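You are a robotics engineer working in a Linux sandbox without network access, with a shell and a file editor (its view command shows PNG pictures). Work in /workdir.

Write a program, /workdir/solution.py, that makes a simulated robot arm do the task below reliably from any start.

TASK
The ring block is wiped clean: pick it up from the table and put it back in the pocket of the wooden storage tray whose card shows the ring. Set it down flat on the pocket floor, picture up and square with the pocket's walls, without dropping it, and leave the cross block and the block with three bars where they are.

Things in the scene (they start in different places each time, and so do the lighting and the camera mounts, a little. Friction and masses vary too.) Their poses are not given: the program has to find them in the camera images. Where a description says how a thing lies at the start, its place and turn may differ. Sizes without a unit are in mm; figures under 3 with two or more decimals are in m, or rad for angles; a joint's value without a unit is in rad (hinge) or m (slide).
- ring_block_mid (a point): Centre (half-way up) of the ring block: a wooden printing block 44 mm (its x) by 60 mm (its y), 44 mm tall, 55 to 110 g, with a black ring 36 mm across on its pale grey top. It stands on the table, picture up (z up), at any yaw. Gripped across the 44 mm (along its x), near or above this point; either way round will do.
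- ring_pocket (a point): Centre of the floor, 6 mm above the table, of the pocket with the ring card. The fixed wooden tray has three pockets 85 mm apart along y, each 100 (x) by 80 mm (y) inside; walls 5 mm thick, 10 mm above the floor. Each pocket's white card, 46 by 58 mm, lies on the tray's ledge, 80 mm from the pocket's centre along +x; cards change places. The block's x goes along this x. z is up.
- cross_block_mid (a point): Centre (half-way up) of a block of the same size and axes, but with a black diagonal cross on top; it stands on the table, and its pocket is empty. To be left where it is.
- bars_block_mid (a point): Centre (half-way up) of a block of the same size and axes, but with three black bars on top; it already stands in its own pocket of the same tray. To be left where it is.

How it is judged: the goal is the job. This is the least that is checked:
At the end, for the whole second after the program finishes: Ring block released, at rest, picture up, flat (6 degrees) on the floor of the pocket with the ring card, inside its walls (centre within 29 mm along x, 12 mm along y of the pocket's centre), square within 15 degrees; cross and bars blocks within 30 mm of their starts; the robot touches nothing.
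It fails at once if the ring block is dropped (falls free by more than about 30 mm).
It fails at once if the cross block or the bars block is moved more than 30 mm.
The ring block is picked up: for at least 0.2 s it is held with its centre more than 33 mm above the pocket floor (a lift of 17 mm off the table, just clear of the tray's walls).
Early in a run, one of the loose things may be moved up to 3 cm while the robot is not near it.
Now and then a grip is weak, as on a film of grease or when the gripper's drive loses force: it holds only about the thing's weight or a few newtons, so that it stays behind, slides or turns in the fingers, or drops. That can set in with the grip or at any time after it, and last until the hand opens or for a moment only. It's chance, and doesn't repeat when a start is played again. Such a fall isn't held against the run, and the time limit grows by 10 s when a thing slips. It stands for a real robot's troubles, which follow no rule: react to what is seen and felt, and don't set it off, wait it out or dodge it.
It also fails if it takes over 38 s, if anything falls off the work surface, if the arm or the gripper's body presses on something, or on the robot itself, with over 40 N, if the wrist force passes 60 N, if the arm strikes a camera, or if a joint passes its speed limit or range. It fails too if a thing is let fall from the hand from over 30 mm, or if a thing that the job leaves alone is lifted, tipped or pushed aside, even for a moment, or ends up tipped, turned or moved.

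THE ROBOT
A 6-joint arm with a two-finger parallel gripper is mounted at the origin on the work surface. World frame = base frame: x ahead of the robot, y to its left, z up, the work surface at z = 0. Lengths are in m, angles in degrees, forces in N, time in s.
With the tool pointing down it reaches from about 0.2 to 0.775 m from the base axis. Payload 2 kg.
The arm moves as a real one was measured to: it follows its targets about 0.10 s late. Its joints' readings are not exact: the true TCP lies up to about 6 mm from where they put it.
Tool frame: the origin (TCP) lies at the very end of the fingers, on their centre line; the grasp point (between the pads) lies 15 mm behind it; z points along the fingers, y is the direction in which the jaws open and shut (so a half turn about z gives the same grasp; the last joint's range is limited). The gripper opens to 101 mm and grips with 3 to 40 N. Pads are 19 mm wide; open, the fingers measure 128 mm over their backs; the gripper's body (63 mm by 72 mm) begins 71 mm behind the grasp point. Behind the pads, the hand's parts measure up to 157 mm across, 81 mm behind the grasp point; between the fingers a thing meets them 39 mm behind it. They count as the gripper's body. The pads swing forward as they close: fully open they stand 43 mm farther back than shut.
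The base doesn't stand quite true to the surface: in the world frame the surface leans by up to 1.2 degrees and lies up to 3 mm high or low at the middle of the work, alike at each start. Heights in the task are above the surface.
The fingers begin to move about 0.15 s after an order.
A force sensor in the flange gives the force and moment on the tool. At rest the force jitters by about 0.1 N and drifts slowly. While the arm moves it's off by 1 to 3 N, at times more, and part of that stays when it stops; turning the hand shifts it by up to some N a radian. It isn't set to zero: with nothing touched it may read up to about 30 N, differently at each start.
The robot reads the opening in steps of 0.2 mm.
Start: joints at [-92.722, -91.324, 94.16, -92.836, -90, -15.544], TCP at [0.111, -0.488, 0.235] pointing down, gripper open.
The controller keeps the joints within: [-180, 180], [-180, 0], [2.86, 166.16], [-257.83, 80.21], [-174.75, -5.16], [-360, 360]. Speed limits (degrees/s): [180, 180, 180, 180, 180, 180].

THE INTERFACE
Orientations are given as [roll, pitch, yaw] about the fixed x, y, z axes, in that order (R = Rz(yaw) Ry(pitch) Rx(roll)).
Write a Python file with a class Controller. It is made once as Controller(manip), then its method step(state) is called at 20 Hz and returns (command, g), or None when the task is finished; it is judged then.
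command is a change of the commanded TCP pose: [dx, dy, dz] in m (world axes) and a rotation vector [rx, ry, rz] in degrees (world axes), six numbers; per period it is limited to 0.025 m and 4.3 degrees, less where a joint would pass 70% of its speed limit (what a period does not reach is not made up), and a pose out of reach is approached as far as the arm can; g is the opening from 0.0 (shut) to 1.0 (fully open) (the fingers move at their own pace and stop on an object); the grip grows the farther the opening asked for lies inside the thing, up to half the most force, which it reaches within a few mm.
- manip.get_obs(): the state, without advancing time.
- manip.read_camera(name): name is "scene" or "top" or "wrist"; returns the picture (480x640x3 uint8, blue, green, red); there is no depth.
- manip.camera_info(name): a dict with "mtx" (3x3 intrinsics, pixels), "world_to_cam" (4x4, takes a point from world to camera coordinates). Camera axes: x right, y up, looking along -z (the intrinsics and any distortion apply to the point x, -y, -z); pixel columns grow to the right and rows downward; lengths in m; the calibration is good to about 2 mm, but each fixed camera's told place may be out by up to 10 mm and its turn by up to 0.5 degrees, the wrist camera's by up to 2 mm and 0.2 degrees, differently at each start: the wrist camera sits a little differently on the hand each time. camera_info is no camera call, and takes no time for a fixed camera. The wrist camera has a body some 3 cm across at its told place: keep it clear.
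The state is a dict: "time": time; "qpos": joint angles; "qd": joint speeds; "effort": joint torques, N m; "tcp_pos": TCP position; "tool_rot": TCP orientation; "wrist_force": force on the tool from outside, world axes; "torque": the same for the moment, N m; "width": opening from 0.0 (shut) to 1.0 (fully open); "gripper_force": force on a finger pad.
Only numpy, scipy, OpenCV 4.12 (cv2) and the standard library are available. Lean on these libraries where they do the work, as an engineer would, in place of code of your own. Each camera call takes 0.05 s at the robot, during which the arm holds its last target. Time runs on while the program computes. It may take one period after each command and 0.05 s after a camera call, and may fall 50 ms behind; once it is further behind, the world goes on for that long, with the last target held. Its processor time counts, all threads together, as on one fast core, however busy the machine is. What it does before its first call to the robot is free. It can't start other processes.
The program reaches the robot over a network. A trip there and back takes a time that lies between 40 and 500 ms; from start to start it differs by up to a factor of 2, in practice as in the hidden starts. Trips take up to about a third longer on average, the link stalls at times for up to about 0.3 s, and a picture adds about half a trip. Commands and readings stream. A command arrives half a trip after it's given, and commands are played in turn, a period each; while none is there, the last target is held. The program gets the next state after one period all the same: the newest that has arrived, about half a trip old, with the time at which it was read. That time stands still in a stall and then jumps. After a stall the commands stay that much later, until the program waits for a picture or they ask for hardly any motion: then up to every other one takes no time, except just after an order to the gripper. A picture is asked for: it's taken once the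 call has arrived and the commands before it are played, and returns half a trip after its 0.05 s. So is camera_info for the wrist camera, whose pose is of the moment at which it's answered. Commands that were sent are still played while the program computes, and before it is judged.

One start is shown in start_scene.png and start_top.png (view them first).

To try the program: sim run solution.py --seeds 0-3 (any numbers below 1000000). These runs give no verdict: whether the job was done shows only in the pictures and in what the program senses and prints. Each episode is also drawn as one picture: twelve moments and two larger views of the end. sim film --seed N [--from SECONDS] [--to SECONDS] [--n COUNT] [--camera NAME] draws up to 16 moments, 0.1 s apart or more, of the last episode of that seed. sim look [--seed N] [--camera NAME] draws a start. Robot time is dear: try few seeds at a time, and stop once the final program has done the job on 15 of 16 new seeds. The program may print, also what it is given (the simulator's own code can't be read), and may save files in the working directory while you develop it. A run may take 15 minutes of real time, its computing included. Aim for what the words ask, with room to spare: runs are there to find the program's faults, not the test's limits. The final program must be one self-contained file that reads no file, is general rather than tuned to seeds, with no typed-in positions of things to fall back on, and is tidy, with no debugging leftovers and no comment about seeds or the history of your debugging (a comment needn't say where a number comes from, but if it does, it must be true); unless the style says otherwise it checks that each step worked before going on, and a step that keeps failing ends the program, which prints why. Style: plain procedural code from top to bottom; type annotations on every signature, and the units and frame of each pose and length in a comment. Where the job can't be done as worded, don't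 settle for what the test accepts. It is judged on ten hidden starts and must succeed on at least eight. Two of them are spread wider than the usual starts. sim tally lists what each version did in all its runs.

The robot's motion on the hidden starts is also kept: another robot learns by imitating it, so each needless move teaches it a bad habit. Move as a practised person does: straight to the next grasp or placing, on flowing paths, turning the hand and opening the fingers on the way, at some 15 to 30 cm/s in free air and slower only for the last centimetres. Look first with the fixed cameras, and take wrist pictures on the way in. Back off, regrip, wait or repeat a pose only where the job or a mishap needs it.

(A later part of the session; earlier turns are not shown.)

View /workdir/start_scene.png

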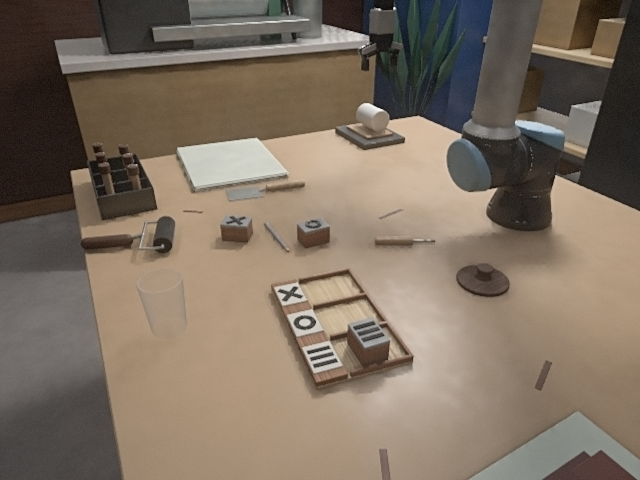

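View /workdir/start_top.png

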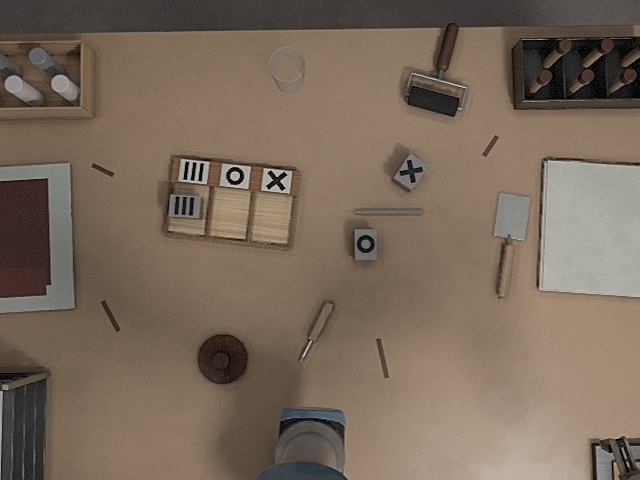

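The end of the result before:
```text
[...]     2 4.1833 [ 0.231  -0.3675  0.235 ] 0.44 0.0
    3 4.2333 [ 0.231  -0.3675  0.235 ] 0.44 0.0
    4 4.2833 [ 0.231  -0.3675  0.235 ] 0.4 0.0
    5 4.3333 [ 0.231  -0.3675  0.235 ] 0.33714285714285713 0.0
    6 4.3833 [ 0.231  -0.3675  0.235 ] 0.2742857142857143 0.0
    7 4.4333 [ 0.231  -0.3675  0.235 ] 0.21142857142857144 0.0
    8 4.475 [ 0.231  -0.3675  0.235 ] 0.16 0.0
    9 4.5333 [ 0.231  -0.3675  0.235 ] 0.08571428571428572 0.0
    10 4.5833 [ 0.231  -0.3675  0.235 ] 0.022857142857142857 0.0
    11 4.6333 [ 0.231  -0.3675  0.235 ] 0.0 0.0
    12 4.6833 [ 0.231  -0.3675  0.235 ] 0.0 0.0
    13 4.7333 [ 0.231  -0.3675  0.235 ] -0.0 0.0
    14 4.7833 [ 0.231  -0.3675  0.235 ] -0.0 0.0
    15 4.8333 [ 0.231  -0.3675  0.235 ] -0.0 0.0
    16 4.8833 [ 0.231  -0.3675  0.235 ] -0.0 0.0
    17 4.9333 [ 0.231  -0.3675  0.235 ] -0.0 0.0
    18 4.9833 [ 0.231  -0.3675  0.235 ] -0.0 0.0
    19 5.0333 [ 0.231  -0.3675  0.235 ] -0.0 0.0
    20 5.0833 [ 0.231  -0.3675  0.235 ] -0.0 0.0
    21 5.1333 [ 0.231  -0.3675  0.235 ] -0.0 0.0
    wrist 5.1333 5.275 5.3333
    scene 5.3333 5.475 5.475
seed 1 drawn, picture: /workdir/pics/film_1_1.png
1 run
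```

```bash
cd /workdir; python3 -c "
import cv2,numpy as np,pickle
from scipy.spatial.transform import Rotation as R
np.set_printoptions(precision=4,suppress=True)
D=pickle.load(open('d/probe.pk','rb'))
W=[d for d in D if d[0]=='wrist']
for n,im,ci,o in W:
  T=np.eye(4);T[:3,:3]=R.from_euler('xyz',o['tool_rot'],degrees=True).as_matrix();T[:3,3]=o['tcp_pos']
  print(np.linalg.inv(ci['world_to_cam']@T))
for d in D[:2]: print(np.linalg.inv(d[2]['world_to_cam'])[:3,3])
t=D[0][1]
I=[w[1] for w in W]+[cv2.resize(t[200:335,110:290],(640,480),interpolation=cv2.INTER_CUBIC),cv2.resize(t[150:270,330:490],(640,480),interpolation=cv2.INTER_CUBIC)]
cv2.imwrite('m.png',np.vstack([np.hstack(I[i:i+2]) for i in (0,2,4)]))"
```

View /workdir/m.png

View /workdir/pics/film_1_1.png

```text
[[ 0.0001  0.9235  0.3836  0.0864]
 [ 1.     -0.0006  0.0013  0.0094]
 [ 0.0015  0.3836 -0.9235 -0.173 ]
 [ 0.      0.      0.      1.    ]]
[[ 0.0001  0.9235  0.3836  0.0864]
 [ 1.     -0.0006  0.0013  0.0094]
 [ 0.0015  0.3836 -0.9235 -0.173 ]
 [ 0.      0.      0.      1.    ]]
[[ 0.0001  0.9235  0.3836  0.0864]
 [ 1.     -0.0006  0.0013  0.0094]
 [ 0.0015  0.3836 -0.9235 -0.173 ]
 [ 0.      0.      0.      1.    ]]
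[[ 0.0001  0.9235  0.3836  0.0864]
 [ 1.     -0.0006  0.0013  0.0094]
 [ 0.0014  0.3836 -0.9235 -0.173 ]
 [ 0.      0.      0.      1.    ]]
[ 0.406  -0.0004  1.315 ]
[0.9045 0.7063 0.5077]
```

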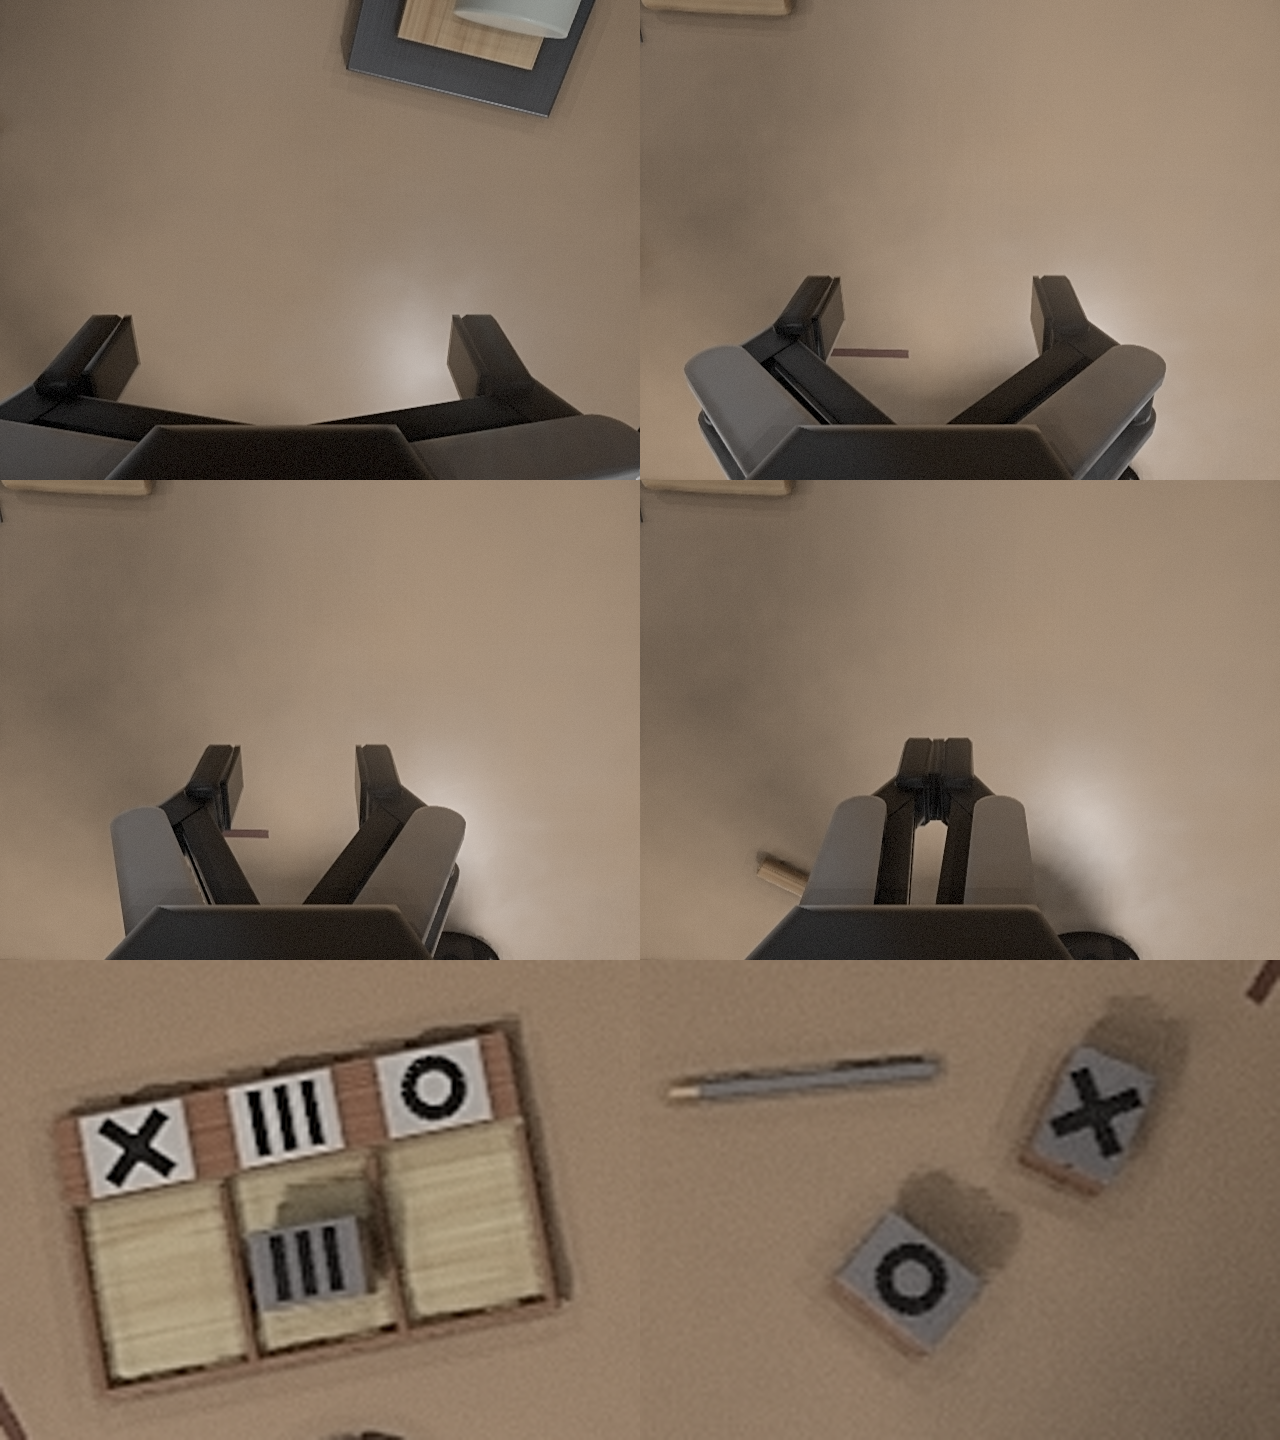

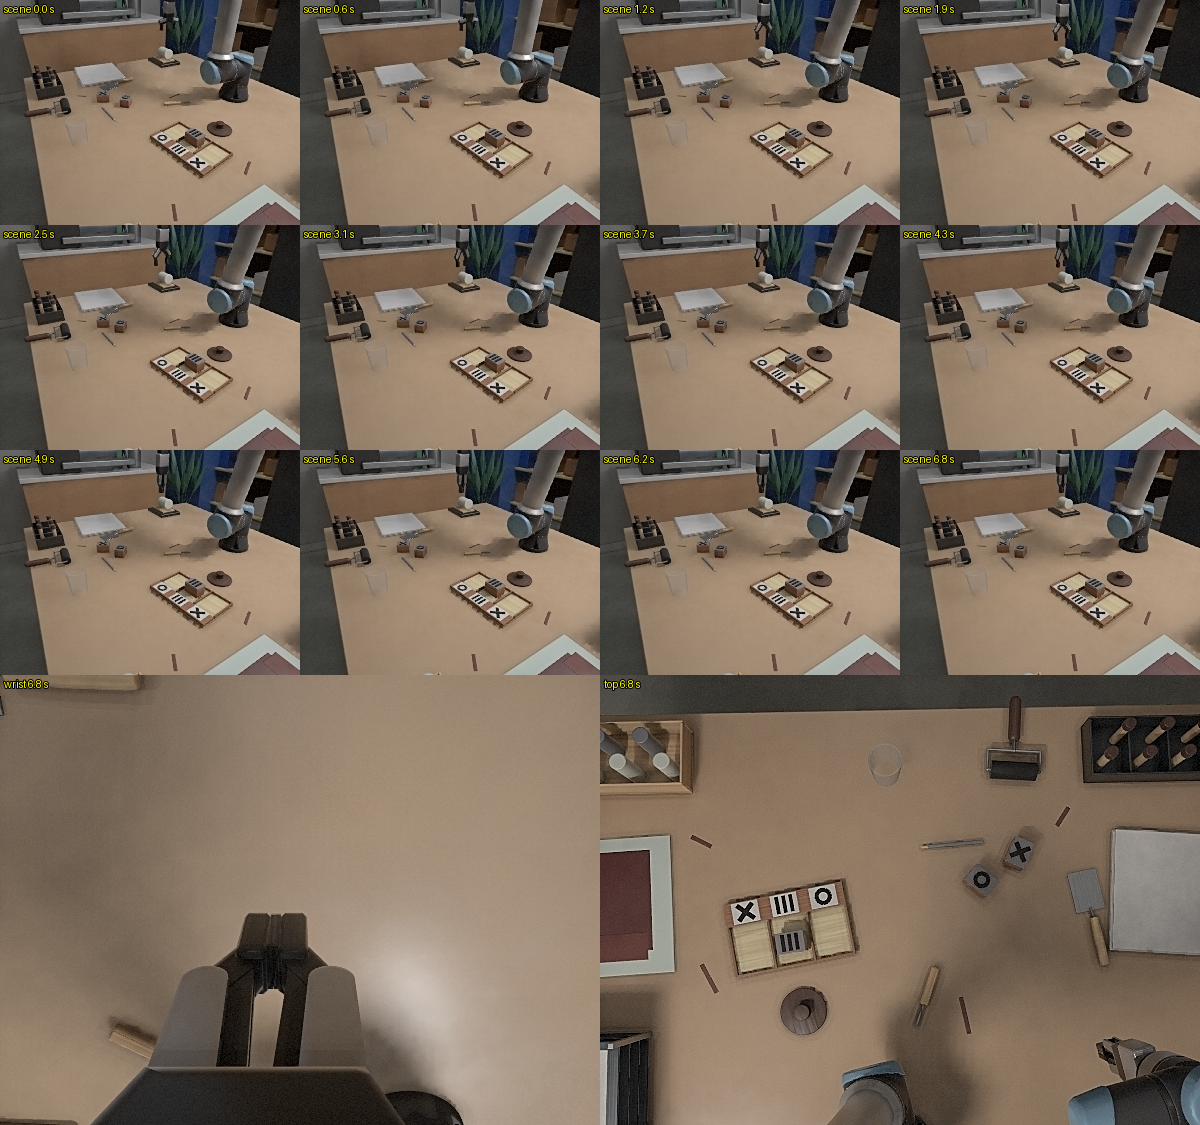

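```bash
cd /workdir; cat > solution.py <<'E'
"""Put the ring block into the tray pocket whose card shows the ring.

The top camera finds the block and the tray. A wrist picture on the way in
refines each of them, the block is set down by touch, and a last wrist picture
checks the result. A block that slips from the hand is found and picked again.

Lengths are in m, angles in rad, forces in N and times in s, unless a comment
says otherwise. A pose is a 4x4 matrix from a thing's own frame to the world
frame. A "face" is a pale rectangle with a black mark (a block's top or a
card); its frame lies at the mark's centre, x along the short side, z outward.
"""
from dataclasses import dataclass
from typing import Any, Generator, NamedTuple, Optional

import cv2
import numpy as np
from scipy.interpolate import BSpline
from scipy.optimize import least_squares
from scipy.spatial.transform import Rotation

Array = np.ndarray
Command = tuple[list[float], float]  # TCP change (m, degrees, world axes), opening (0 to 1)

# The things, in m, each in its own frame.
BLOCK_SIZE = (0.044, 0.060)
BLOCK_HEIGHT = 0.044
CARD_SIZE = (0.046, 0.058)
RING_RADII = (0.011, 0.018)
POCKET_SIZE = (0.100, 0.080)
POCKET_PITCH = 0.085
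WALL = 0.005
FLOOR_HEIGHT = 0.006  # above the table
CARD_HEIGHT = 0.017  # above the table
CARD_TO_POCKET = (-0.080, 0.0, FLOOR_HEIGHT - CARD_HEIGHT)

# The hand, in m.
FULL_OPENING = 0.101
FINGER_SIZE = (0.0135, 0.019)  # thickness, width
PAD_SETBACK = 0.006  # fingertips behind the TCP when they grip the block
GRIP_DEPTH = 0.027  # fingertips below the block's top
GRIP_OPENING = 0.032  # far enough inside the block for the full grip
RELEASE_OPENING = 0.062

# The motion.
PERIOD = 0.05  # s
LOOK_HEIGHT = 0.065  # m, TCP above the block's top for a wrist picture
CARRY_HEIGHT = 0.075  # m, carried block's bottom above the table: clears the other blocks
TRAVEL_SPEED = 0.28  # m/s
NEAR_SPEED = 0.16  # m/s
TOUCH_SPEED = 0.014  # m/s
TURN_SPEED = np.radians(70.0)  # rad/s
TOUCH_FORCE = 4.0  # N
BUMP_FORCE = 14.0  # N
ATTEMPTS = 4
UP = np.array([0.0, 0.0, 1.0])  # world frame


class TaskFailed(Exception):
    """A step cannot be done; the message says why."""


class View(NamedTuple):
    lab: Array  # the picture in CIE Lab
    projection: Array  # 3x4, world frame (m) to homogeneous pixels


@dataclass
class Robot:
    manip: Any
    state: dict[str, Any]  # newest readings
    target: Array  # commanded TCP pose (m, world frame)
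    opening: float  # commanded opening (m)
    wrist_projection: Array  # 3x4, tool frame (m) to homogeneous wrist pixels


# ---------------------------------------------------------------- geometry

def make_pose(position: Any, rotvec: Any = (0.0, 0.0, 0.0)) -> Array:
    """Pose from a position (m) and a rotation vector (rad) in the parent frame."""
    pose = np.eye(4)
    pose[:3, :3] = cv2.Rodrigues(np.array(rotvec, float))[0]
    pose[:3, 3] = position
    return pose


def transform(matrix: Array, points: Array) -> Array:
    """Apply a pose or a projection to points (..., 3) in m."""
    return points @ matrix[:3, :3].T + matrix[:3, 3]


def turn_between(start: Array, end: Array) -> Array:
    """Rotation vector (rad, world axes) from one world pose to another."""
    return Rotation.from_matrix(end[:3, :3] @ start[:3, :3].T).as_rotvec()


def tilt_of(pose: Array) -> float:
    """Angle (rad) between a pose's z and its parent frame's z."""
    return float(np.arccos(np.clip(pose[2, 2], -1.0, 1.0)))


def levelled(face: Array) -> Array:
    """The face pose (m, world frame) with its tilt taken out."""
    return make_pose(face[:3, 3], UP * np.arctan2(face[1, 0], face[0, 0]))


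def outline(size: tuple[float, float]) -> tuple[Array, Array]:
    """Points on a centred rectangle (m, its own frame) and their outward normals."""
    normals = np.repeat([[1.0, 0, 0], [0, 1, 0], [-1, 0, 0], [0, -1, 0]], 12, axis=0)
    along = np.cross(UP, normals) * np.tile(np.linspace(-0.85, 0.85, 12), 4)[:, None]
    return (normals + along) * [size[0] / 2, size[1] / 2, 0.0], normals


def spun(points: Array, yaws: Array) -> Array:
    """Points (n, 3; m) turned about z by each yaw (rad): (yaws, n, 3)."""
    return points @ Rotation.from_rotvec(np.outer(yaws, UP)).as_matrix().transpose(0, 2, 1)


# ------------------------------------------------------------------ vision

def projection_of(info: dict[str, Any]) -> Array:
    """3x4 matrix from the world frame (m) to a camera's homogeneous pixels."""
    return np.asarray(info["mtx"]) @ np.diag([1.0, -1.0, -1.0]) @ np.asarray(info["world_to_cam"])[:3]


def make_view(picture: Array, projection: Array) -> View:
    """Pair a denoised picture with its projection from the world frame."""
    lab = cv2.cvtColor(picture, cv2.COLOR_BGR2Lab).astype(np.float32)
    lab[..., 0] *= 0.3  # shadows change the lightness far more than the colour
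    return View(cv2.GaussianBlur(lab, (0, 0), 0.7), projection)


def to_pixels(view: View, points: Array) -> Array:
    """Pixels (..., 2) of points (..., 3; m, world frame)."""
    image = transform(view.projection, points)
    return image[..., :2] / image[..., 2:]


def colours_at(view: View, points: Array) -> Array:
    """Colours seen at a grid of points (rows, columns, 3; m, world frame)."""
    pixels = to_pixels(view, points).astype(np.float32)
    return cv2.remap(view.lab, pixels, None, cv2.INTER_LINEAR, borderMode=cv2.BORDER_REPLICATE)


def paleness(view: View, centre: Array, colours: Array) -> Array:
    """Likeness (0 to 1) of colours to the ground of the mark at centre (m, world frame)."""
    grid = np.mgrid[-0.015:0.015:15j, -0.015:0.015:15j, 0:1].reshape(3, 15, 15).T
    patch = colours_at(view, centre + grid).reshape(-1, 3)
    ground = np.median(patch[patch[:, 0] >= np.percentile(patch[:, 0], 65)], axis=0)
    return 1.0 / (1.0 + np.sum((colours - ground) ** 2, axis=-1) / 6.0 ** 2)


def mark_templates(mark: str, cell: float) -> list[Array]:
    """Pictures of the "ring" or the "cross" in its distinct turns, at cell m per pixel."""
    half = round(0.019 / cell)
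    y, x = np.mgrid[-half:half + 1, -half:half + 1] * cell  # m, face frame
    if mark == "ring":
        gaps = [np.abs(np.hypot(x, y) - np.mean(RING_RADII)) - np.ptp(RING_RADII) / 2]
    else:
        turned = [(x + 1j * y) * np.exp(1j * yaw) for yaw in np.radians(np.arange(0, 90, 10))]
        gaps = [np.minimum(np.abs(p.real), np.abs(p.imag)) - 0.004 for p in turned]
    return [np.clip(0.5 + gap / 0.003, 0.0, 1.0).astype(np.float32) for gap in gaps]


def find_marks(view: View, mark: str, near: Array, reach: float) -> list[Array]:
    """Centres (m, world frame) of marks within reach (m) of near and at its height, best first."""
    cell = 0.0015  # m per pixel of the plan view
    half = round((reach + 0.019) / cell)
    corner = near - [half * cell, half * cell, 0.0]  # m, world frame
    plan_to_world = np.array([[cell, 0, corner[0]], [0, cell, corner[1]], [0, 0, corner[2]], [0, 0, 1]])
    plan = cv2.warpPerspective(view.lab[..., 0], view.projection @ plan_to_world, (2 * half + 1,) * 2,
                               flags=cv2.INTER_LINEAR | cv2.WARP_INVERSE_MAP)
    templates = mark_templates(mark, cell)
    side = len(templates[0])
    scores = np.max([cv2.matchTemplate(plan, t, cv2.TM_CCOEFF_NORMED) for t in templates], axis=0)
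    centres = []
    for _ in range(6):
        _, score, _, (column, row) = cv2.minMaxLoc(scores)
        if score < 0.6:
            break
        if plan[row:row + side, column:column + side].std() > 3.0:
            centres.append(plan_to_world[:3] @ [column + side // 2, row + side // 2, 1.0])
        cv2.circle(scores, (column, row), side, 0.0, -1)
    return centres


def orient_face(view: View, centre: Array, size: tuple[float, float]) -> Array:
    """Level pose (m, world frame) of the face of this size (m) round a mark's centre."""
    points, normals = outline(size)
    yaws = np.radians(np.arange(-90.0, 90.0, 2.0))
    score = np.zeros(len(yaws))
    for offset in (-0.003, -0.0015, 0.0015, 0.003):  # m outside the outline
        colours = colours_at(view, centre + spun(points + offset * normals, yaws))
        score -= np.sign(offset) * paleness(view, centre, colours).mean(axis=1)
    return make_pose(centre, UP * yaws[np.argmax(score)])


def fit_tray(view: View, centre: Array) -> tuple[float, Array]:
    """Take the mark at centre (m, world frame) as one of three cards in a row.

    Returns how well that fits (up to 1) and the card's pose (m, world frame).
    """
    points, normals = outline(CARD_SIZE)
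    yaws = np.radians(np.arange(-90.0, 90.0, 1.0))
    cards = []
    for slot in range(-2, 3):
        rim = points + [0.0, slot * POCKET_PITCH, 0.0]  # m, card frame
        inside, outside = (paleness(view, centre, colours_at(view, centre + spun(rim + d * normals, yaws)))
                           for d in (-0.003, 0.003))
        cards.append((inside - outside).mean(axis=1))
    rows = np.array([cards[first:first + 3] for first in range(3)])
    fit = rows.min(axis=1) + rows.mean(axis=1)
    row, best = np.unravel_index(np.argmax(fit), fit.shape)

    # The pocket lies on that side of the card where walls stand out from a floor.
    points, normals = outline(POCKET_SIZE)
    bands = np.array([points + normals * WALL / 2, points - normals * 2 * WALL]) + CARD_TO_POCKET
    poses = [make_pose(centre, UP * (yaws[best] + flip)) for flip in (0.0, np.pi)]
    contrast = [np.median(np.linalg.norm(np.diff(colours_at(view, transform(pose, bands)), axis=0), axis=-1))
                for pose in poses]
    return float(rows[row, :, best].min()), poses[int(np.argmax(contrast))]


def edge_errors(change: Array, face: Array, projection: Array, points: Array, lines: Array) -> Array:
    """Distances (pixels) of points (m, face frame) from their image lines.

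    change (m, rad; face frame) is first applied to the face's pose (m, world frame).
    """
    image = transform(projection @ face @ make_pose(change[:3], change[3:]), points)
    return np.sum(image * lines, axis=1) / image[:, 2]


def refine_face(view: View, face: Array, size: tuple[float, float]) -> Optional[Array]:
    """Fit the pose (m, world frame) of a ring face to its edges; None if they do not fit."""
    rim, rim_normals = outline(size)
    spokes = spun(np.eye(3)[:1], np.radians(np.arange(0, 360, 10)))[:, 0]
    points = np.vstack([rim, spokes * RING_RADII[0], spokes * RING_RADII[1]])  # m, face frame
    normals = np.vstack([rim_normals, spokes, -spokes])  # lead away from the pale ground
    for span in (0.005, 0.003, 0.002):  # m searched on either side of each edge
        offsets = np.arange(-span, span, 0.0002)
        colours = colours_at(view, transform(face, points[:, None] + normals[:, None] * offsets[:, None]))
        slope = np.linalg.norm(np.gradient(colours, axis=1), axis=-1)
        leaving = -np.gradient(paleness(view, face[:3, 3], colours), axis=1) * slope
        weights = slope ** 3 * (np.abs(offsets - offsets[leaving.argmax(axis=1), None]) < 0.0011) + 1e-9
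        edges = points + normals * (weights @ offsets / weights.sum(axis=1))[:, None]  # m, face frame
        to_image = view.projection @ face
        lines = np.cross(transform(to_image, edges), transform(to_image, edges + 0.001 * np.cross(UP, normals)))
        lines /= np.linalg.norm(lines[:, :2], axis=1, keepdims=True)
        fit = least_squares(edge_errors, np.zeros(6), args=(face, view.projection, points, lines),
                            loss="cauchy", f_scale=200 * span, x_scale=[0.001] * 3 + [0.03] * 3,
                            ftol=1e-3, max_nfev=12)
        face = face @ make_pose(fit.x[:3], fit.x[3:])
    return face if np.mean(np.abs(fit.fun) < 1.0) > 0.6 else None


def find_ring_face(view: View, near: Array, reach: float, size: tuple[float, float],
                   other: Optional[Array] = None) -> Optional[Array]:
    """Pose of a ring face within reach of near, but not the one at other (m, world frame)."""
    for centre in find_marks(view, "ring", near, reach):
        face = refine_face(view, orient_face(view, centre, size), size)
        if face is not None and (other is None or np.linalg.norm(face[:3, 3] - other) > 0.03):
            return face
    return None


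def survey(view: View) -> Optional[tuple[Array, Array]]:
    """Poses (m, world frame) of the ring block's top and of the ring card in a top view."""
    workspace = np.array([0.45, 0.0, CARD_HEIGHT])  # m, world frame: middle of the area searched
    rings = find_marks(view, "ring", workspace, 0.5)
    if len(rings) < 2:
        return None
    trays = [fit_tray(view, centre) for centre in rings]
    best = int(np.argmax([fit for fit, _ in trays]))
    if trays[best][0] < 0.15:
        return None
    seen = rings[1 if best == 0 else 0]
    eye = -np.linalg.solve(view.projection[:, :3], view.projection[:, 3])  # m, world frame
    top = eye + (seen - eye) * (eye[2] - BLOCK_HEIGHT) / (eye[2] - seen[2])  # m, world frame
    return orient_face(view, top, BLOCK_SIZE), trays[best][1]
E
cat > t1.py <<'E'
import pickle,time,sys
from solution import *
np.set_printoptions(precision=3,suppress=True)
cv2.setNumThreads(1)
D=pickle.load(open('d/probe.pk','rb'));P=projection_of(D[0][2])
O=[]
def draw(im,v,pose,size,c,k=2):
    p=np.array([[1,1,0],[1,-1,0],[-1,-1,0],[-1,1,0]])*[size[0]/2,size[1]/2,0]
    cv2.polylines(im,[(((to_pixels(v,transform(pose,p))+.5)*k-.5)*16).astype(np.int32)],True,c,1,cv2.LINE_AA,4)
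for i in range(1,13):
    im=cv2.imread(f'pics/look_{i}.png');t=time.time();v=make_view(im,P);b,c=survey(v);t=time.time()-t
    r=find_marks(v,'ring',np.array([.45,0,.017]),.5)
    X=find_marks(v,'cross',b[:3,3],.3)
    print(i,round(t,3),[round(fit_tray(v,x)[0],2) for x in r],b[:3,3],c[:3,3],[np.linalg.norm(x-b[:3,3]).round(3) for x in X])
    im=cv2.resize(im,None,fx=2,fy=2,interpolation=cv2.INTER_CUBIC)
    draw(im,v,b,BLOCK_SIZE,(0,255,0));draw(im,v,c@make_pose(CARD_TO_POCKET),POCKET_SIZE,(0,0,255))
    for x in X: draw(im,v,orient_face(v,x,BLOCK_SIZE),BLOCK_SIZE,(255,255,0))
    O.append(im[200:680,240:1040])
cv2.imwrite('m.png',np.vstack([np.hstack(O[i:i+3]) for i in (0,3,6,9)]))
E
python3 t1.py
```

View /workdir/m.png

```text
1 0.219 [0.62, -0.0] [ 0.525 -0.166  0.044] [0.522 0.163 0.017] [np.float64(0.124), np.float64(0.305), np.float64(0.018), np.float64(0.249), np.float64(0.242)]
2 0.064 [0.62, -0.0] [ 0.514 -0.134  0.044] [0.575 0.21  0.017] [np.float64(0.205), np.float64(0.177), np.float64(0.258), np.float64(0.249), np.float64(0.218), np.float64(0.324)]
3 0.07 [0.6, -0.0] [ 0.402 -0.366  0.044] [0.685 0.191 0.017] [np.float64(0.205), np.float64(0.018), np.float64(0.247)]
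4 0.053 [0.24, -0.0] [ 0.567 -0.242  0.044] [0.747 0.124 0.017] [np.float64(0.083), np.float64(0.313), np.float64(0.187)]
5 0.069 [0.64, -0.0] [ 0.677 -0.231  0.044] [0.595 0.213 0.017] [np.float64(0.241), np.float64(0.017), np.float64(0.37)]
6 0.057 [0.66, -0.0] [ 0.362 -0.194  0.044] [0.543 0.207 0.017] [np.float64(0.197), np.float64(0.135), np.float64(0.019), np.float64(0.308)]
7 0.064 [0.69, -0.01] [ 0.549 -0.314  0.044] [0.696 0.282 0.017] [np.float64(0.113), np.float64(0.018), np.float64(0.329), np.float64(0.199)]
8 0.071 [0.54, 0.0, 0.11] [ 0.594 -0.275  0.044] [0.678 0.159 0.017] [np.float64(0.216), np.float64(0.122), np.float64(0.186), np.float64(0.342)]
9 0.068 [0.6, -0.0] [ 0.552 -0.138  0.044] [0.689 0.072 0.017] [np.float64(0.117), np.float64(0.315), np.float64(0.231), np.float64(0.244), np.float64(0.262)]
10 0.059 [0.6, 0.02] [ 0.379 -0.238  0.044] [ 0.684 -0.069  0.017] [np.float64(0.215), np.float64(0.393), np.float64(0.273), np.float64(0.342), np.float64(0.15), np.float64(0.319)]
11 0.066 [0.58, 0.0] [ 0.357 -0.367  0.044] [0.606 0.108 0.017] [np.float64(0.247), np.float64(0.242), np.float64(0.018), np.float64(0.118)]
12 0.075 [0.68, 0.0] [ 0.561 -0.166  0.044] [0.649 0.133 0.017] [np.float64(0.097), np.float64(0.286), np.float64(0.291), np.float64(0.312), np.float64(0.303), np.float64(0.283)]
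```

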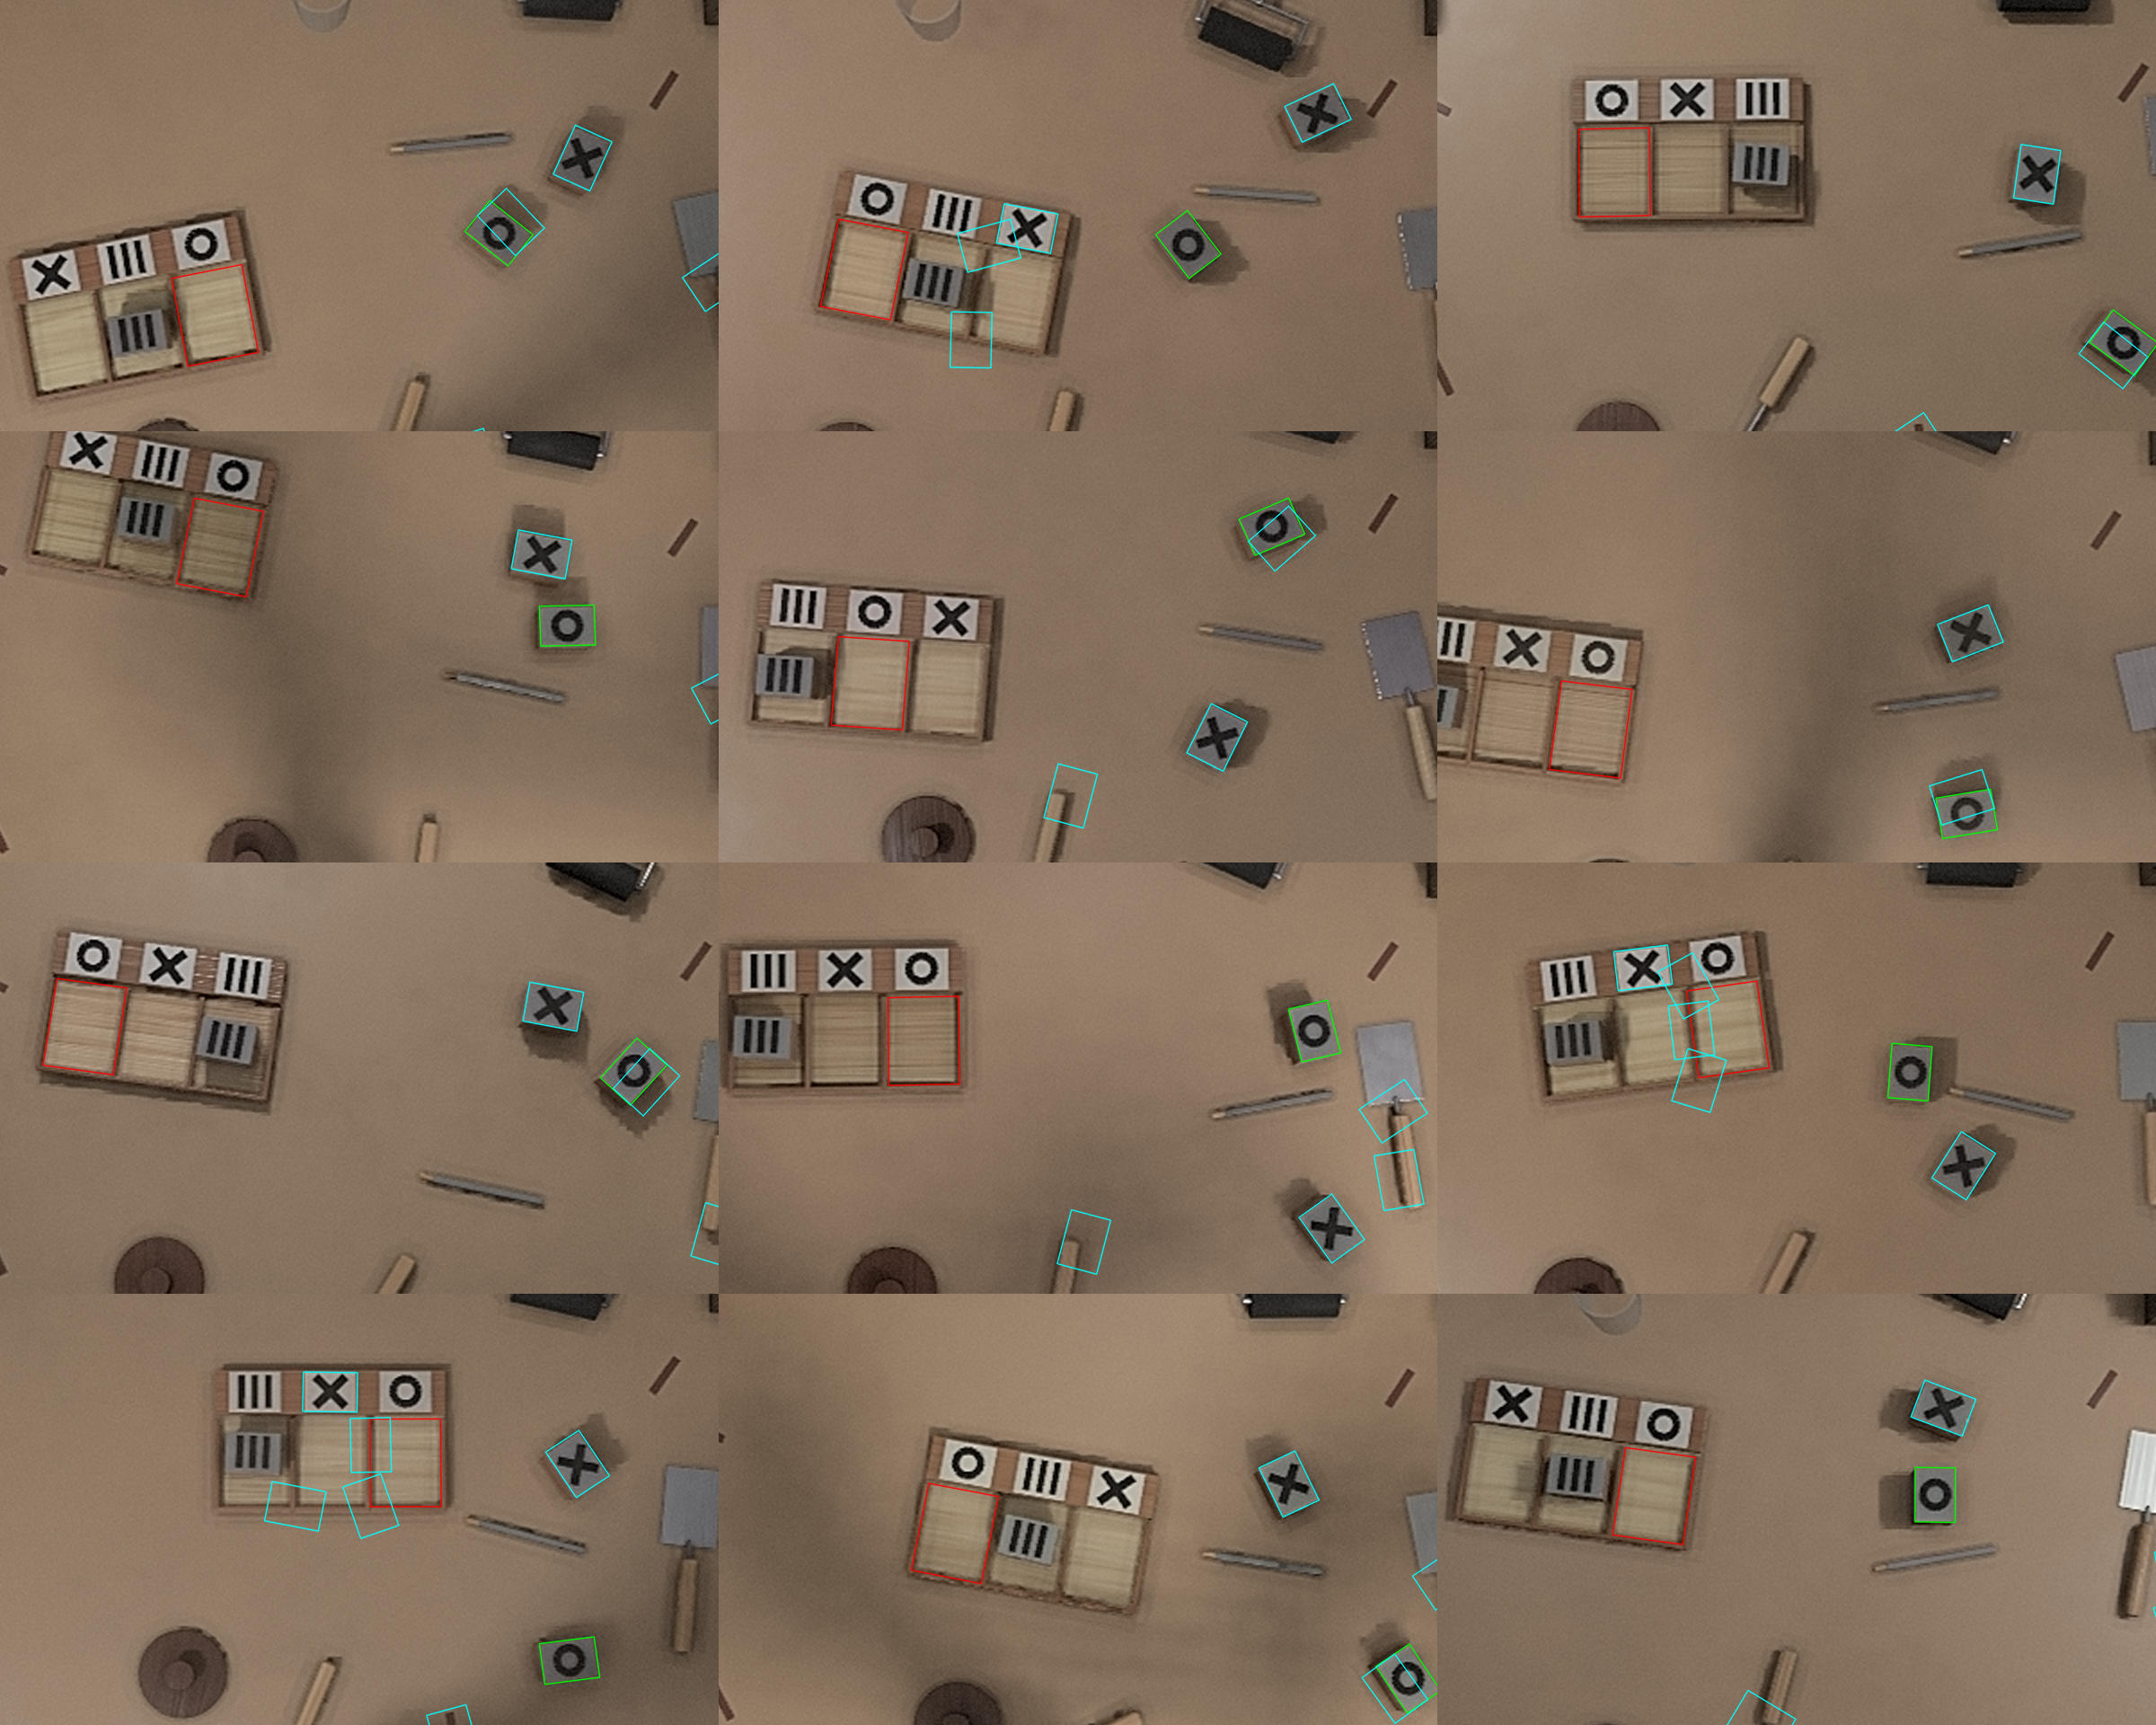

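```bash
cd /workdir; python3 - <<'E'
s=open('solution.py').read()
s=s.replace("if score < 0.6:","if score < MIN_MATCH[mark]:").replace("# The hand, in m.",'MIN_MATCH = {"ring": 0.6, "cross": 0.78}  # least correlation with a mark\'s template\n\n# The hand, in m.')
s=s.replace("fit = rows.min(axis=1) + rows.mean(axis=1)","fit = (rows.min(axis=1) + rows.mean(axis=1)) / 2").replace("float(rows[row, :, best].min())","float(fit[row, best])")
s=s.replace("Any, Generator","Any, Callable, Generator")
s+='''

# ------------------------------------------------------------------ sensing

def measured_pose(state: dict[str, Any]) -> Array:
    """TCP pose (m, world frame) as the joints put it."""
    return make_pose(state["tcp_pos"], Rotation.from_euler("xyz", state["tool_rot"], degrees=True).as_rotvec())


def wrist_view(robot: Robot) -> View:
    """Take a wrist picture at the end of a move."""
    picture = robot.manip.read_camera("wrist")
    robot.state = robot.manip.get_obs()
    return make_view(picture, robot.wrist_projection @ np.linalg.inv(measured_pose(robot.state)))


def is_holding(robot: Robot) -> bool:
    """Whether something as wide as the block keeps the closed fingers apart."""
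    return robot.state["width"] * FULL_OPENING > BLOCK_SIZE[0] - 0.005


# ------------------------------------------------------------------- motion

def send(robot: Robot, pose: Array) -> Generator[Command, None, None]:
    """Command a TCP pose (m, world frame) for one period."""
    change = np.r_[pose[:3, 3] - robot.target[:3, 3], np.degrees(turn_between(robot.target, pose))]
    robot.target = pose
    yield change.tolist(), robot.opening / FULL_OPENING


def plan_path(start: Array, corners: list[Array], goal: Array, speed: float, end_speed: float = 0.0) -> list[Array]:
    """TCP poses, one a period, on a smooth path that rounds the corners (m, world frame; m/s).

    The hand turns as it travels sideways, so it keeps its turn in a vertical lift.
    """
    points = np.array([start[:3, 3], *corners, goal[:3, 3]])
    degree = min(2, len(points) - 1)
    knots = np.r_[[0.0] * degree, np.linspace(0, 1, len(points) - degree + 1), [1.0] * degree]
    u = np.linspace(0.0, 1.0, 300)
    curve = BSpline(knots, points, degree)
    sideways = np.r_[0.0, np.cumsum(np.linalg.norm(np.diff(points[:, :2], axis=0), axis=1) + 1e-6)]
    turn = BSpline(knots, np.outer(sideways / sideways[-1], turn_between(start, goal)), degree)
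    spans = np.maximum(np.linalg.norm(np.diff(curve(u), axis=0), axis=1) / speed,
                       np.linalg.norm(np.diff(turn(u), axis=0), axis=1) / TURN_SPEED)  # s
    clock = np.r_[0.0, np.cumsum(spans + 1e-9)]  # s at full speed
    pace = np.convolve(np.ones(int(np.ceil(clock[-1] / PERIOD))), np.hanning(10)[1:-1])
    pace[len(pace) // 2:] = np.maximum(pace[len(pace) // 2:], pace.max() * end_speed / speed)
    steps = np.interp(np.cumsum(pace) / pace.sum() * clock[-1], clock, u)
    attitude = make_pose(-start[:3, 3]) @ start
    return [make_pose(position, rotvec) @ attitude for position, rotvec in zip(curve(steps), turn(steps))]


def follow(robot: Robot, path: list[Array], loaded: bool = False) -> Generator[Command, None, bool]:
    """Play TCP poses (m, world frame); False on a bump or, if loaded, on losing the block."""
    rest = np.array(robot.state["wrist_force"])  # N, world axes
    for pose in path:
        heading = pose[:3, 3] - robot.target[:3, 3]  # m, world axes
        yield from send(robot, pose)
        if loaded and not is_holding(robot):
            print("The block slipped from the fingers.")
            return False
        if (rest - robot.state["wrist_force"]) @ heading > BUMP_FORCE * np.linalg.norm(heading):
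            print("The hand met something on its way.")
            yield from send(robot, measured_pose(robot.state))
            return False
    return True


def touch_down(robot: Robot, rest: float, depth: float) -> Generator[Command, None, bool]:
    """Sink by at most depth (m) until the upward force passes its free value rest (N)."""
    for _ in range(round(depth / (TOUCH_SPEED * PERIOD))):
        if robot.state["wrist_force"][2] - rest > TOUCH_FORCE:
            yield from send(robot, measured_pose(robot.state))
            return True
        if not is_holding(robot):
            break
        yield from send(robot, make_pose(-UP * TOUCH_SPEED * PERIOD) @ robot.target)
    return False


def close_fingers(robot: Robot) -> Generator[Command, None, bool]:
    """Grip; True once the fingers have stopped on the block."""
    robot.opening = GRIP_OPENING
    for _ in range(25):
        yield from send(robot, robot.target)
        seated = robot.state["width"] * FULL_OPENING < BLOCK_SIZE[0] + 0.003
        if not is_holding(robot) or (seated and robot.state["gripper_force"] > 12.0):
            break
    return seated and is_holding(robot)


def open_fingers(robot: Robot) -> Generator[Command, None, None]:
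    """Let go, and wait until the fingers stand clear of the block."""
    robot.opening = RELEASE_OPENING
    for _ in range(40):
        if robot.state["width"] * FULL_OPENING > BLOCK_SIZE[0] + 0.005:
            return
        yield from send(robot, robot.target)
    raise TaskFailed("the fingers do not open")


# --------------------------------------------------------------------- task

def hand_over(face: Array, height: float, like: Array) -> Array:
    """TCP pose (m, world frame) at height (m) over a face, the jaws along its x.

    Of the two ways round it takes the one whose x is nearer to like (world axes).
    """
    poses = [face @ make_pose(UP * height, UP * yaw) @ make_pose(np.zeros(3), (np.pi, 0, 0))
             for yaw in (-np.pi / 2, np.pi / 2)]
    return poses[int(np.argmax([pose[:3, 0] @ like for pose in poses]))]


def plan_grasp(view: View, block: Array) -> tuple[Array, float]:
    """Spot on the block's top (pose, m, world frame) and opening (m) that keep off the cross block."""
    crosses = find_marks(view, "cross", block[:3, 3], 0.11)
    if not crosses:
        return block, APPROACH_OPENING
    block_to_cross = np.linalg.inv(orient_face(view, crosses[0], BLOCK_SIZE)) @ block
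    options = []
    for shift in (0.0, -0.006, 0.006):  # m along the block's y
        for opening in (APPROACH_OPENING, 0.060, 0.054):  # m
            fingers = np.vstack([outline(FINGER_SIZE)[0] + [side * (opening + FINGER_SIZE[0]) / 2, shift, 0.0]
                                 for side in (-1, 1)])  # m, block frame
            gap = (np.abs(transform(block_to_cross, fingers)[:, :2]) - np.divide(BLOCK_SIZE, 2)).max(axis=1).min()
            options.append((min(gap, 0.007), shift, opening))
    _, shift, opening = options[int(np.argmax([option[0] for option in options]))]
    return block @ make_pose((0.0, shift, 0.0)), opening


def pick(robot: Robot, view: View, block: Array) -> Generator[Command, None, bool]:
    """Go down over the block (pose of its top, m, world frame) and grip it."""
    spot, robot.opening = plan_grasp(view, block)
    grasp = hand_over(spot, -GRIP_DEPTH - PAD_SETBACK, robot.target[:3, 0])
    corners = [transform(spot, UP * height) for height in (0.04, 0.0)]
    if not (yield from follow(robot, plan_path(robot.target, corners, grasp, NEAR_SPEED))):
        return False
    return (yield from close_fingers(robot))


def carry(robot: Robot, card: Array, like: Array) -> Generator[Command, None, bool]:
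    """Take the block in one arch to above the pocket of the card (pose, m, world frame)."""
    height = CARRY_HEIGHT - FLOOR_HEIGHT + BLOCK_HEIGHT - GRIP_DEPTH - PAD_SETBACK  # m, TCP above the floor
    goal = hand_over(card @ make_pose(CARD_TO_POCKET), height, like)
    summit = np.r_[robot.target[:2, 3], goal[2, 3] + 0.01]  # m, world frame
    across = goal[:3, 3] - summit  # m, world axes
    corners = [summit, summit + across * min(0.5, 0.05 / np.linalg.norm(across))]
    return (yield from follow(robot, plan_path(robot.target, corners, goal, TRAVEL_SPEED), loaded=True))


def locate_card(view: View, card: Array) -> Optional[Array]:
    """The ring card's pose (m, world frame), moved to where a wrist view shows it."""
    seen = find_ring_face(view, card[:3, 3], 0.035, CARD_SIZE)
    return None if seen is None else make_pose(seen[:3, 3] - card[:3, 3]) @ card


def place(robot: Robot, view: View, card: Array) -> Generator[Command, None, bool]:
    """Lower the held block onto the floor of the pocket of the card (pose, m, world frame)."""
    goal = hand_over(card @ make_pose(CARD_TO_POCKET), BLOCK_HEIGHT - GRIP_DEPTH - PAD_SETBACK + 0.008, robot.target[:3, 0])
    rest = robot.state["wrist_force"][2]
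    corners = [goal[:3, 3] + UP * height for height in (0.045, 0.015)]
    if not (yield from follow(robot, plan_path(robot.target, corners, goal, NEAR_SPEED, TOUCH_SPEED), loaded=True)):
        return False
    return (yield from touch_down(robot, rest, 0.02))


def is_home(block: Array, card: Array) -> bool:
    """Whether the block stands flat and square in the card's pocket (poses in m, world frame)."""
    top = np.linalg.inv(card @ make_pose(CARD_TO_POCKET)) @ block  # m, pocket frame
    inside = np.all(np.abs(top[:3, 3] - UP * BLOCK_HEIGHT) < [0.026, 0.010, 0.008])
    return bool(inside and tilt_of(top) < np.radians(6.0) and abs(top[1, 0]) < np.sin(np.radians(7.0)))


def do_task(robot: Robot) -> Generator[Command, None, None]:
    top_projection = projection_of(robot.manip.camera_info("top"))
    block, card = survey(make_view(robot.manip.read_camera("top"), top_projection))
    like = hand_over(card, 0.0, robot.target[:3, 0])[:3, 0]
    robot.opening = APPROACH_OPENING
    look = hand_over(block, LOOK_HEIGHT, like + robot.target[:3, 0])
    corner = 0.85 * look[:3, 3] + 0.15 * robot.target[:3, 3] + UP * 0.06
    yield from follow(robot, plan_path(robot.target, [corner], look, TRAVEL_SPEED))
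    view = wrist_view(robot)
    block = find_ring_face(view, block[:3, 3], 0.07, BLOCK_SIZE, card[:3, 3])
    if block is None: return
    if not (yield from pick(robot, view, levelled(block))): return
    if not (yield from carry(robot, card, like)): return
    view = wrist_view(robot)
    card = locate_card(view, card)
    if card is None: return
    yield from place(robot, view, card)
    yield from open_fingers(robot)
    yield from follow(robot, plan_path(robot.target, [], make_pose(UP * 0.09) @ robot.target, TRAVEL_SPEED))
    view = wrist_view(robot)
    block = find_ring_face(view, transform(card, CARD_TO_POCKET + UP * BLOCK_HEIGHT), 0.04, BLOCK_SIZE, card[:3, 3])
    print(is_home(block, locate_card(view, card)))


class Controller:
    """Plays the task's commands, one a period."""

    def __init__(self, manip: Any) -> None:
        cv2.setNumThreads(1)
        make_view(np.zeros((8, 8, 3), np.uint8), np.eye(3, 4))  # OpenCV builds its Lab tables on first use
        wrist_projection = projection_of(manip.camera_info("wrist"))
        state = manip.get_obs()
        start = measured_pose(state)  # m, world frame
        self.robot = Robot(manip, state, start, FULL_OPENING, wrist_projection @ start)
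        self.commands = do_task(self.robot)

    def step(self, state: dict[str, Any]) -> Optional[Command]:
        self.robot.state = state
        try:
            return next(self.commands, None)
        except TaskFailed as reason:
            print(f"Stopped: {reason}.")
            return None
'''
s=s.replace("RELEASE_OPENING = 0.062","APPROACH_OPENING = 0.068\nRELEASE_OPENING = 0.062")
open('solution.py','w').write(s)
E
cat > tail.py <<'E'

# ---- development logging
import pickle as _pk
np.set_printoptions(precision=4,suppress=True,linewidth=200)
_L={'pics':[],'st':[]}
def _fmt(p): return None if p is None else f"{(p[:3,3]*1000).round(1)} {Rotation.from_matrix(p[:3,:3]).as_euler('xyz',degrees=True).round(1)}"
_frf=find_ring_face
def find_ring_face(view,near,*a,**k):
    r=_frf(view,near,*a,**k); print(' face near',(near*1000).round(),'->',_fmt(r)); _L.setdefault('faces',[]).append((len(_L['pics'])-1,view.projection,near,a,r)); return r
_ih=is_home
def is_home(b,c):
    print(' in pocket frame',_fmt(np.linalg.inv(c@make_pose(CARD_TO_POCKET))@b)); return _ih(b,c)
class _M:
    def __init__(s,m): s.m=m; s.get_obs=m.get_obs
    def camera_info(s,n): _L[n]=s.m.camera_info(n); return _L[n]
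    def read_camera(s,n):
        for _ in range(_REP if n=='wrist' else 1):
            im=s.m.read_camera(n); _L['pics'].append((n,im,s.m.get_obs()))
        print(' pic',n,s.m.get_obs()['time']); return im
_REP=1
_C=Controller
class Controller(_C):
    def __init__(s,m):
        _C.__init__(s,_M(m)); s.id=int(abs(_L['wrist']['world_to_cam'][0][3])*1e8)%100000; _L['wp']=s.robot.wrist_projection; print(' log',s.id)
    def step(s,st):
        try: r=_C.step(s,st)
        except Exception:
            import traceback; print(traceback.format_exc()); r=None
        r=_hook(s,st,r)
        _L['st'].append((st,s.robot.target,s.robot.opening))
        if r is None: _pk.dump(_L,open(f'd/{s.id}.pk','wb'))
        return r
def _hook(s,st,r): return r
E
cat > tr.py <<'E'
import pickle,sys,numpy as np
np.set_printoptions(precision=1,suppress=True,linewidth=200,floatmode='fixed')
L=pickle.load(open(f'd/{sys.argv[1]}.pk','rb'))
for st,T,o in L['st']:
    if float(sys.argv[2])<=st['time']<=float(sys.argv[3]): print(f"{st['time']:.2f}",st['tcp_pos']*1000,f"zc {T[2,3]*1000:.1f} o {o*1000:.0f} w {st['width']*101:.1f} gf {st['gripper_force']:.1f}",st['wrist_force'])
E
(cat solution.py tail.py; echo "_REP=3") > dbg.py; sim run dbg.py --seeds 1
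```

```text
seed 1: ran (4.26 s, 0.05 s of it while the program computed)
  peaks (forces smoothed over 0.04 s; joint_speed as a share of its limit): {'wrist_N': 1.25, 'joint_speed': 0.35}
  printed:
     log 83594
     pic top 0.1667
     pic wrist 2.9333
     face near [ 525. -166.   44.] -> None
seed 1 drawn, picture: /workdir/pics/film_2_1.png
1 run
```

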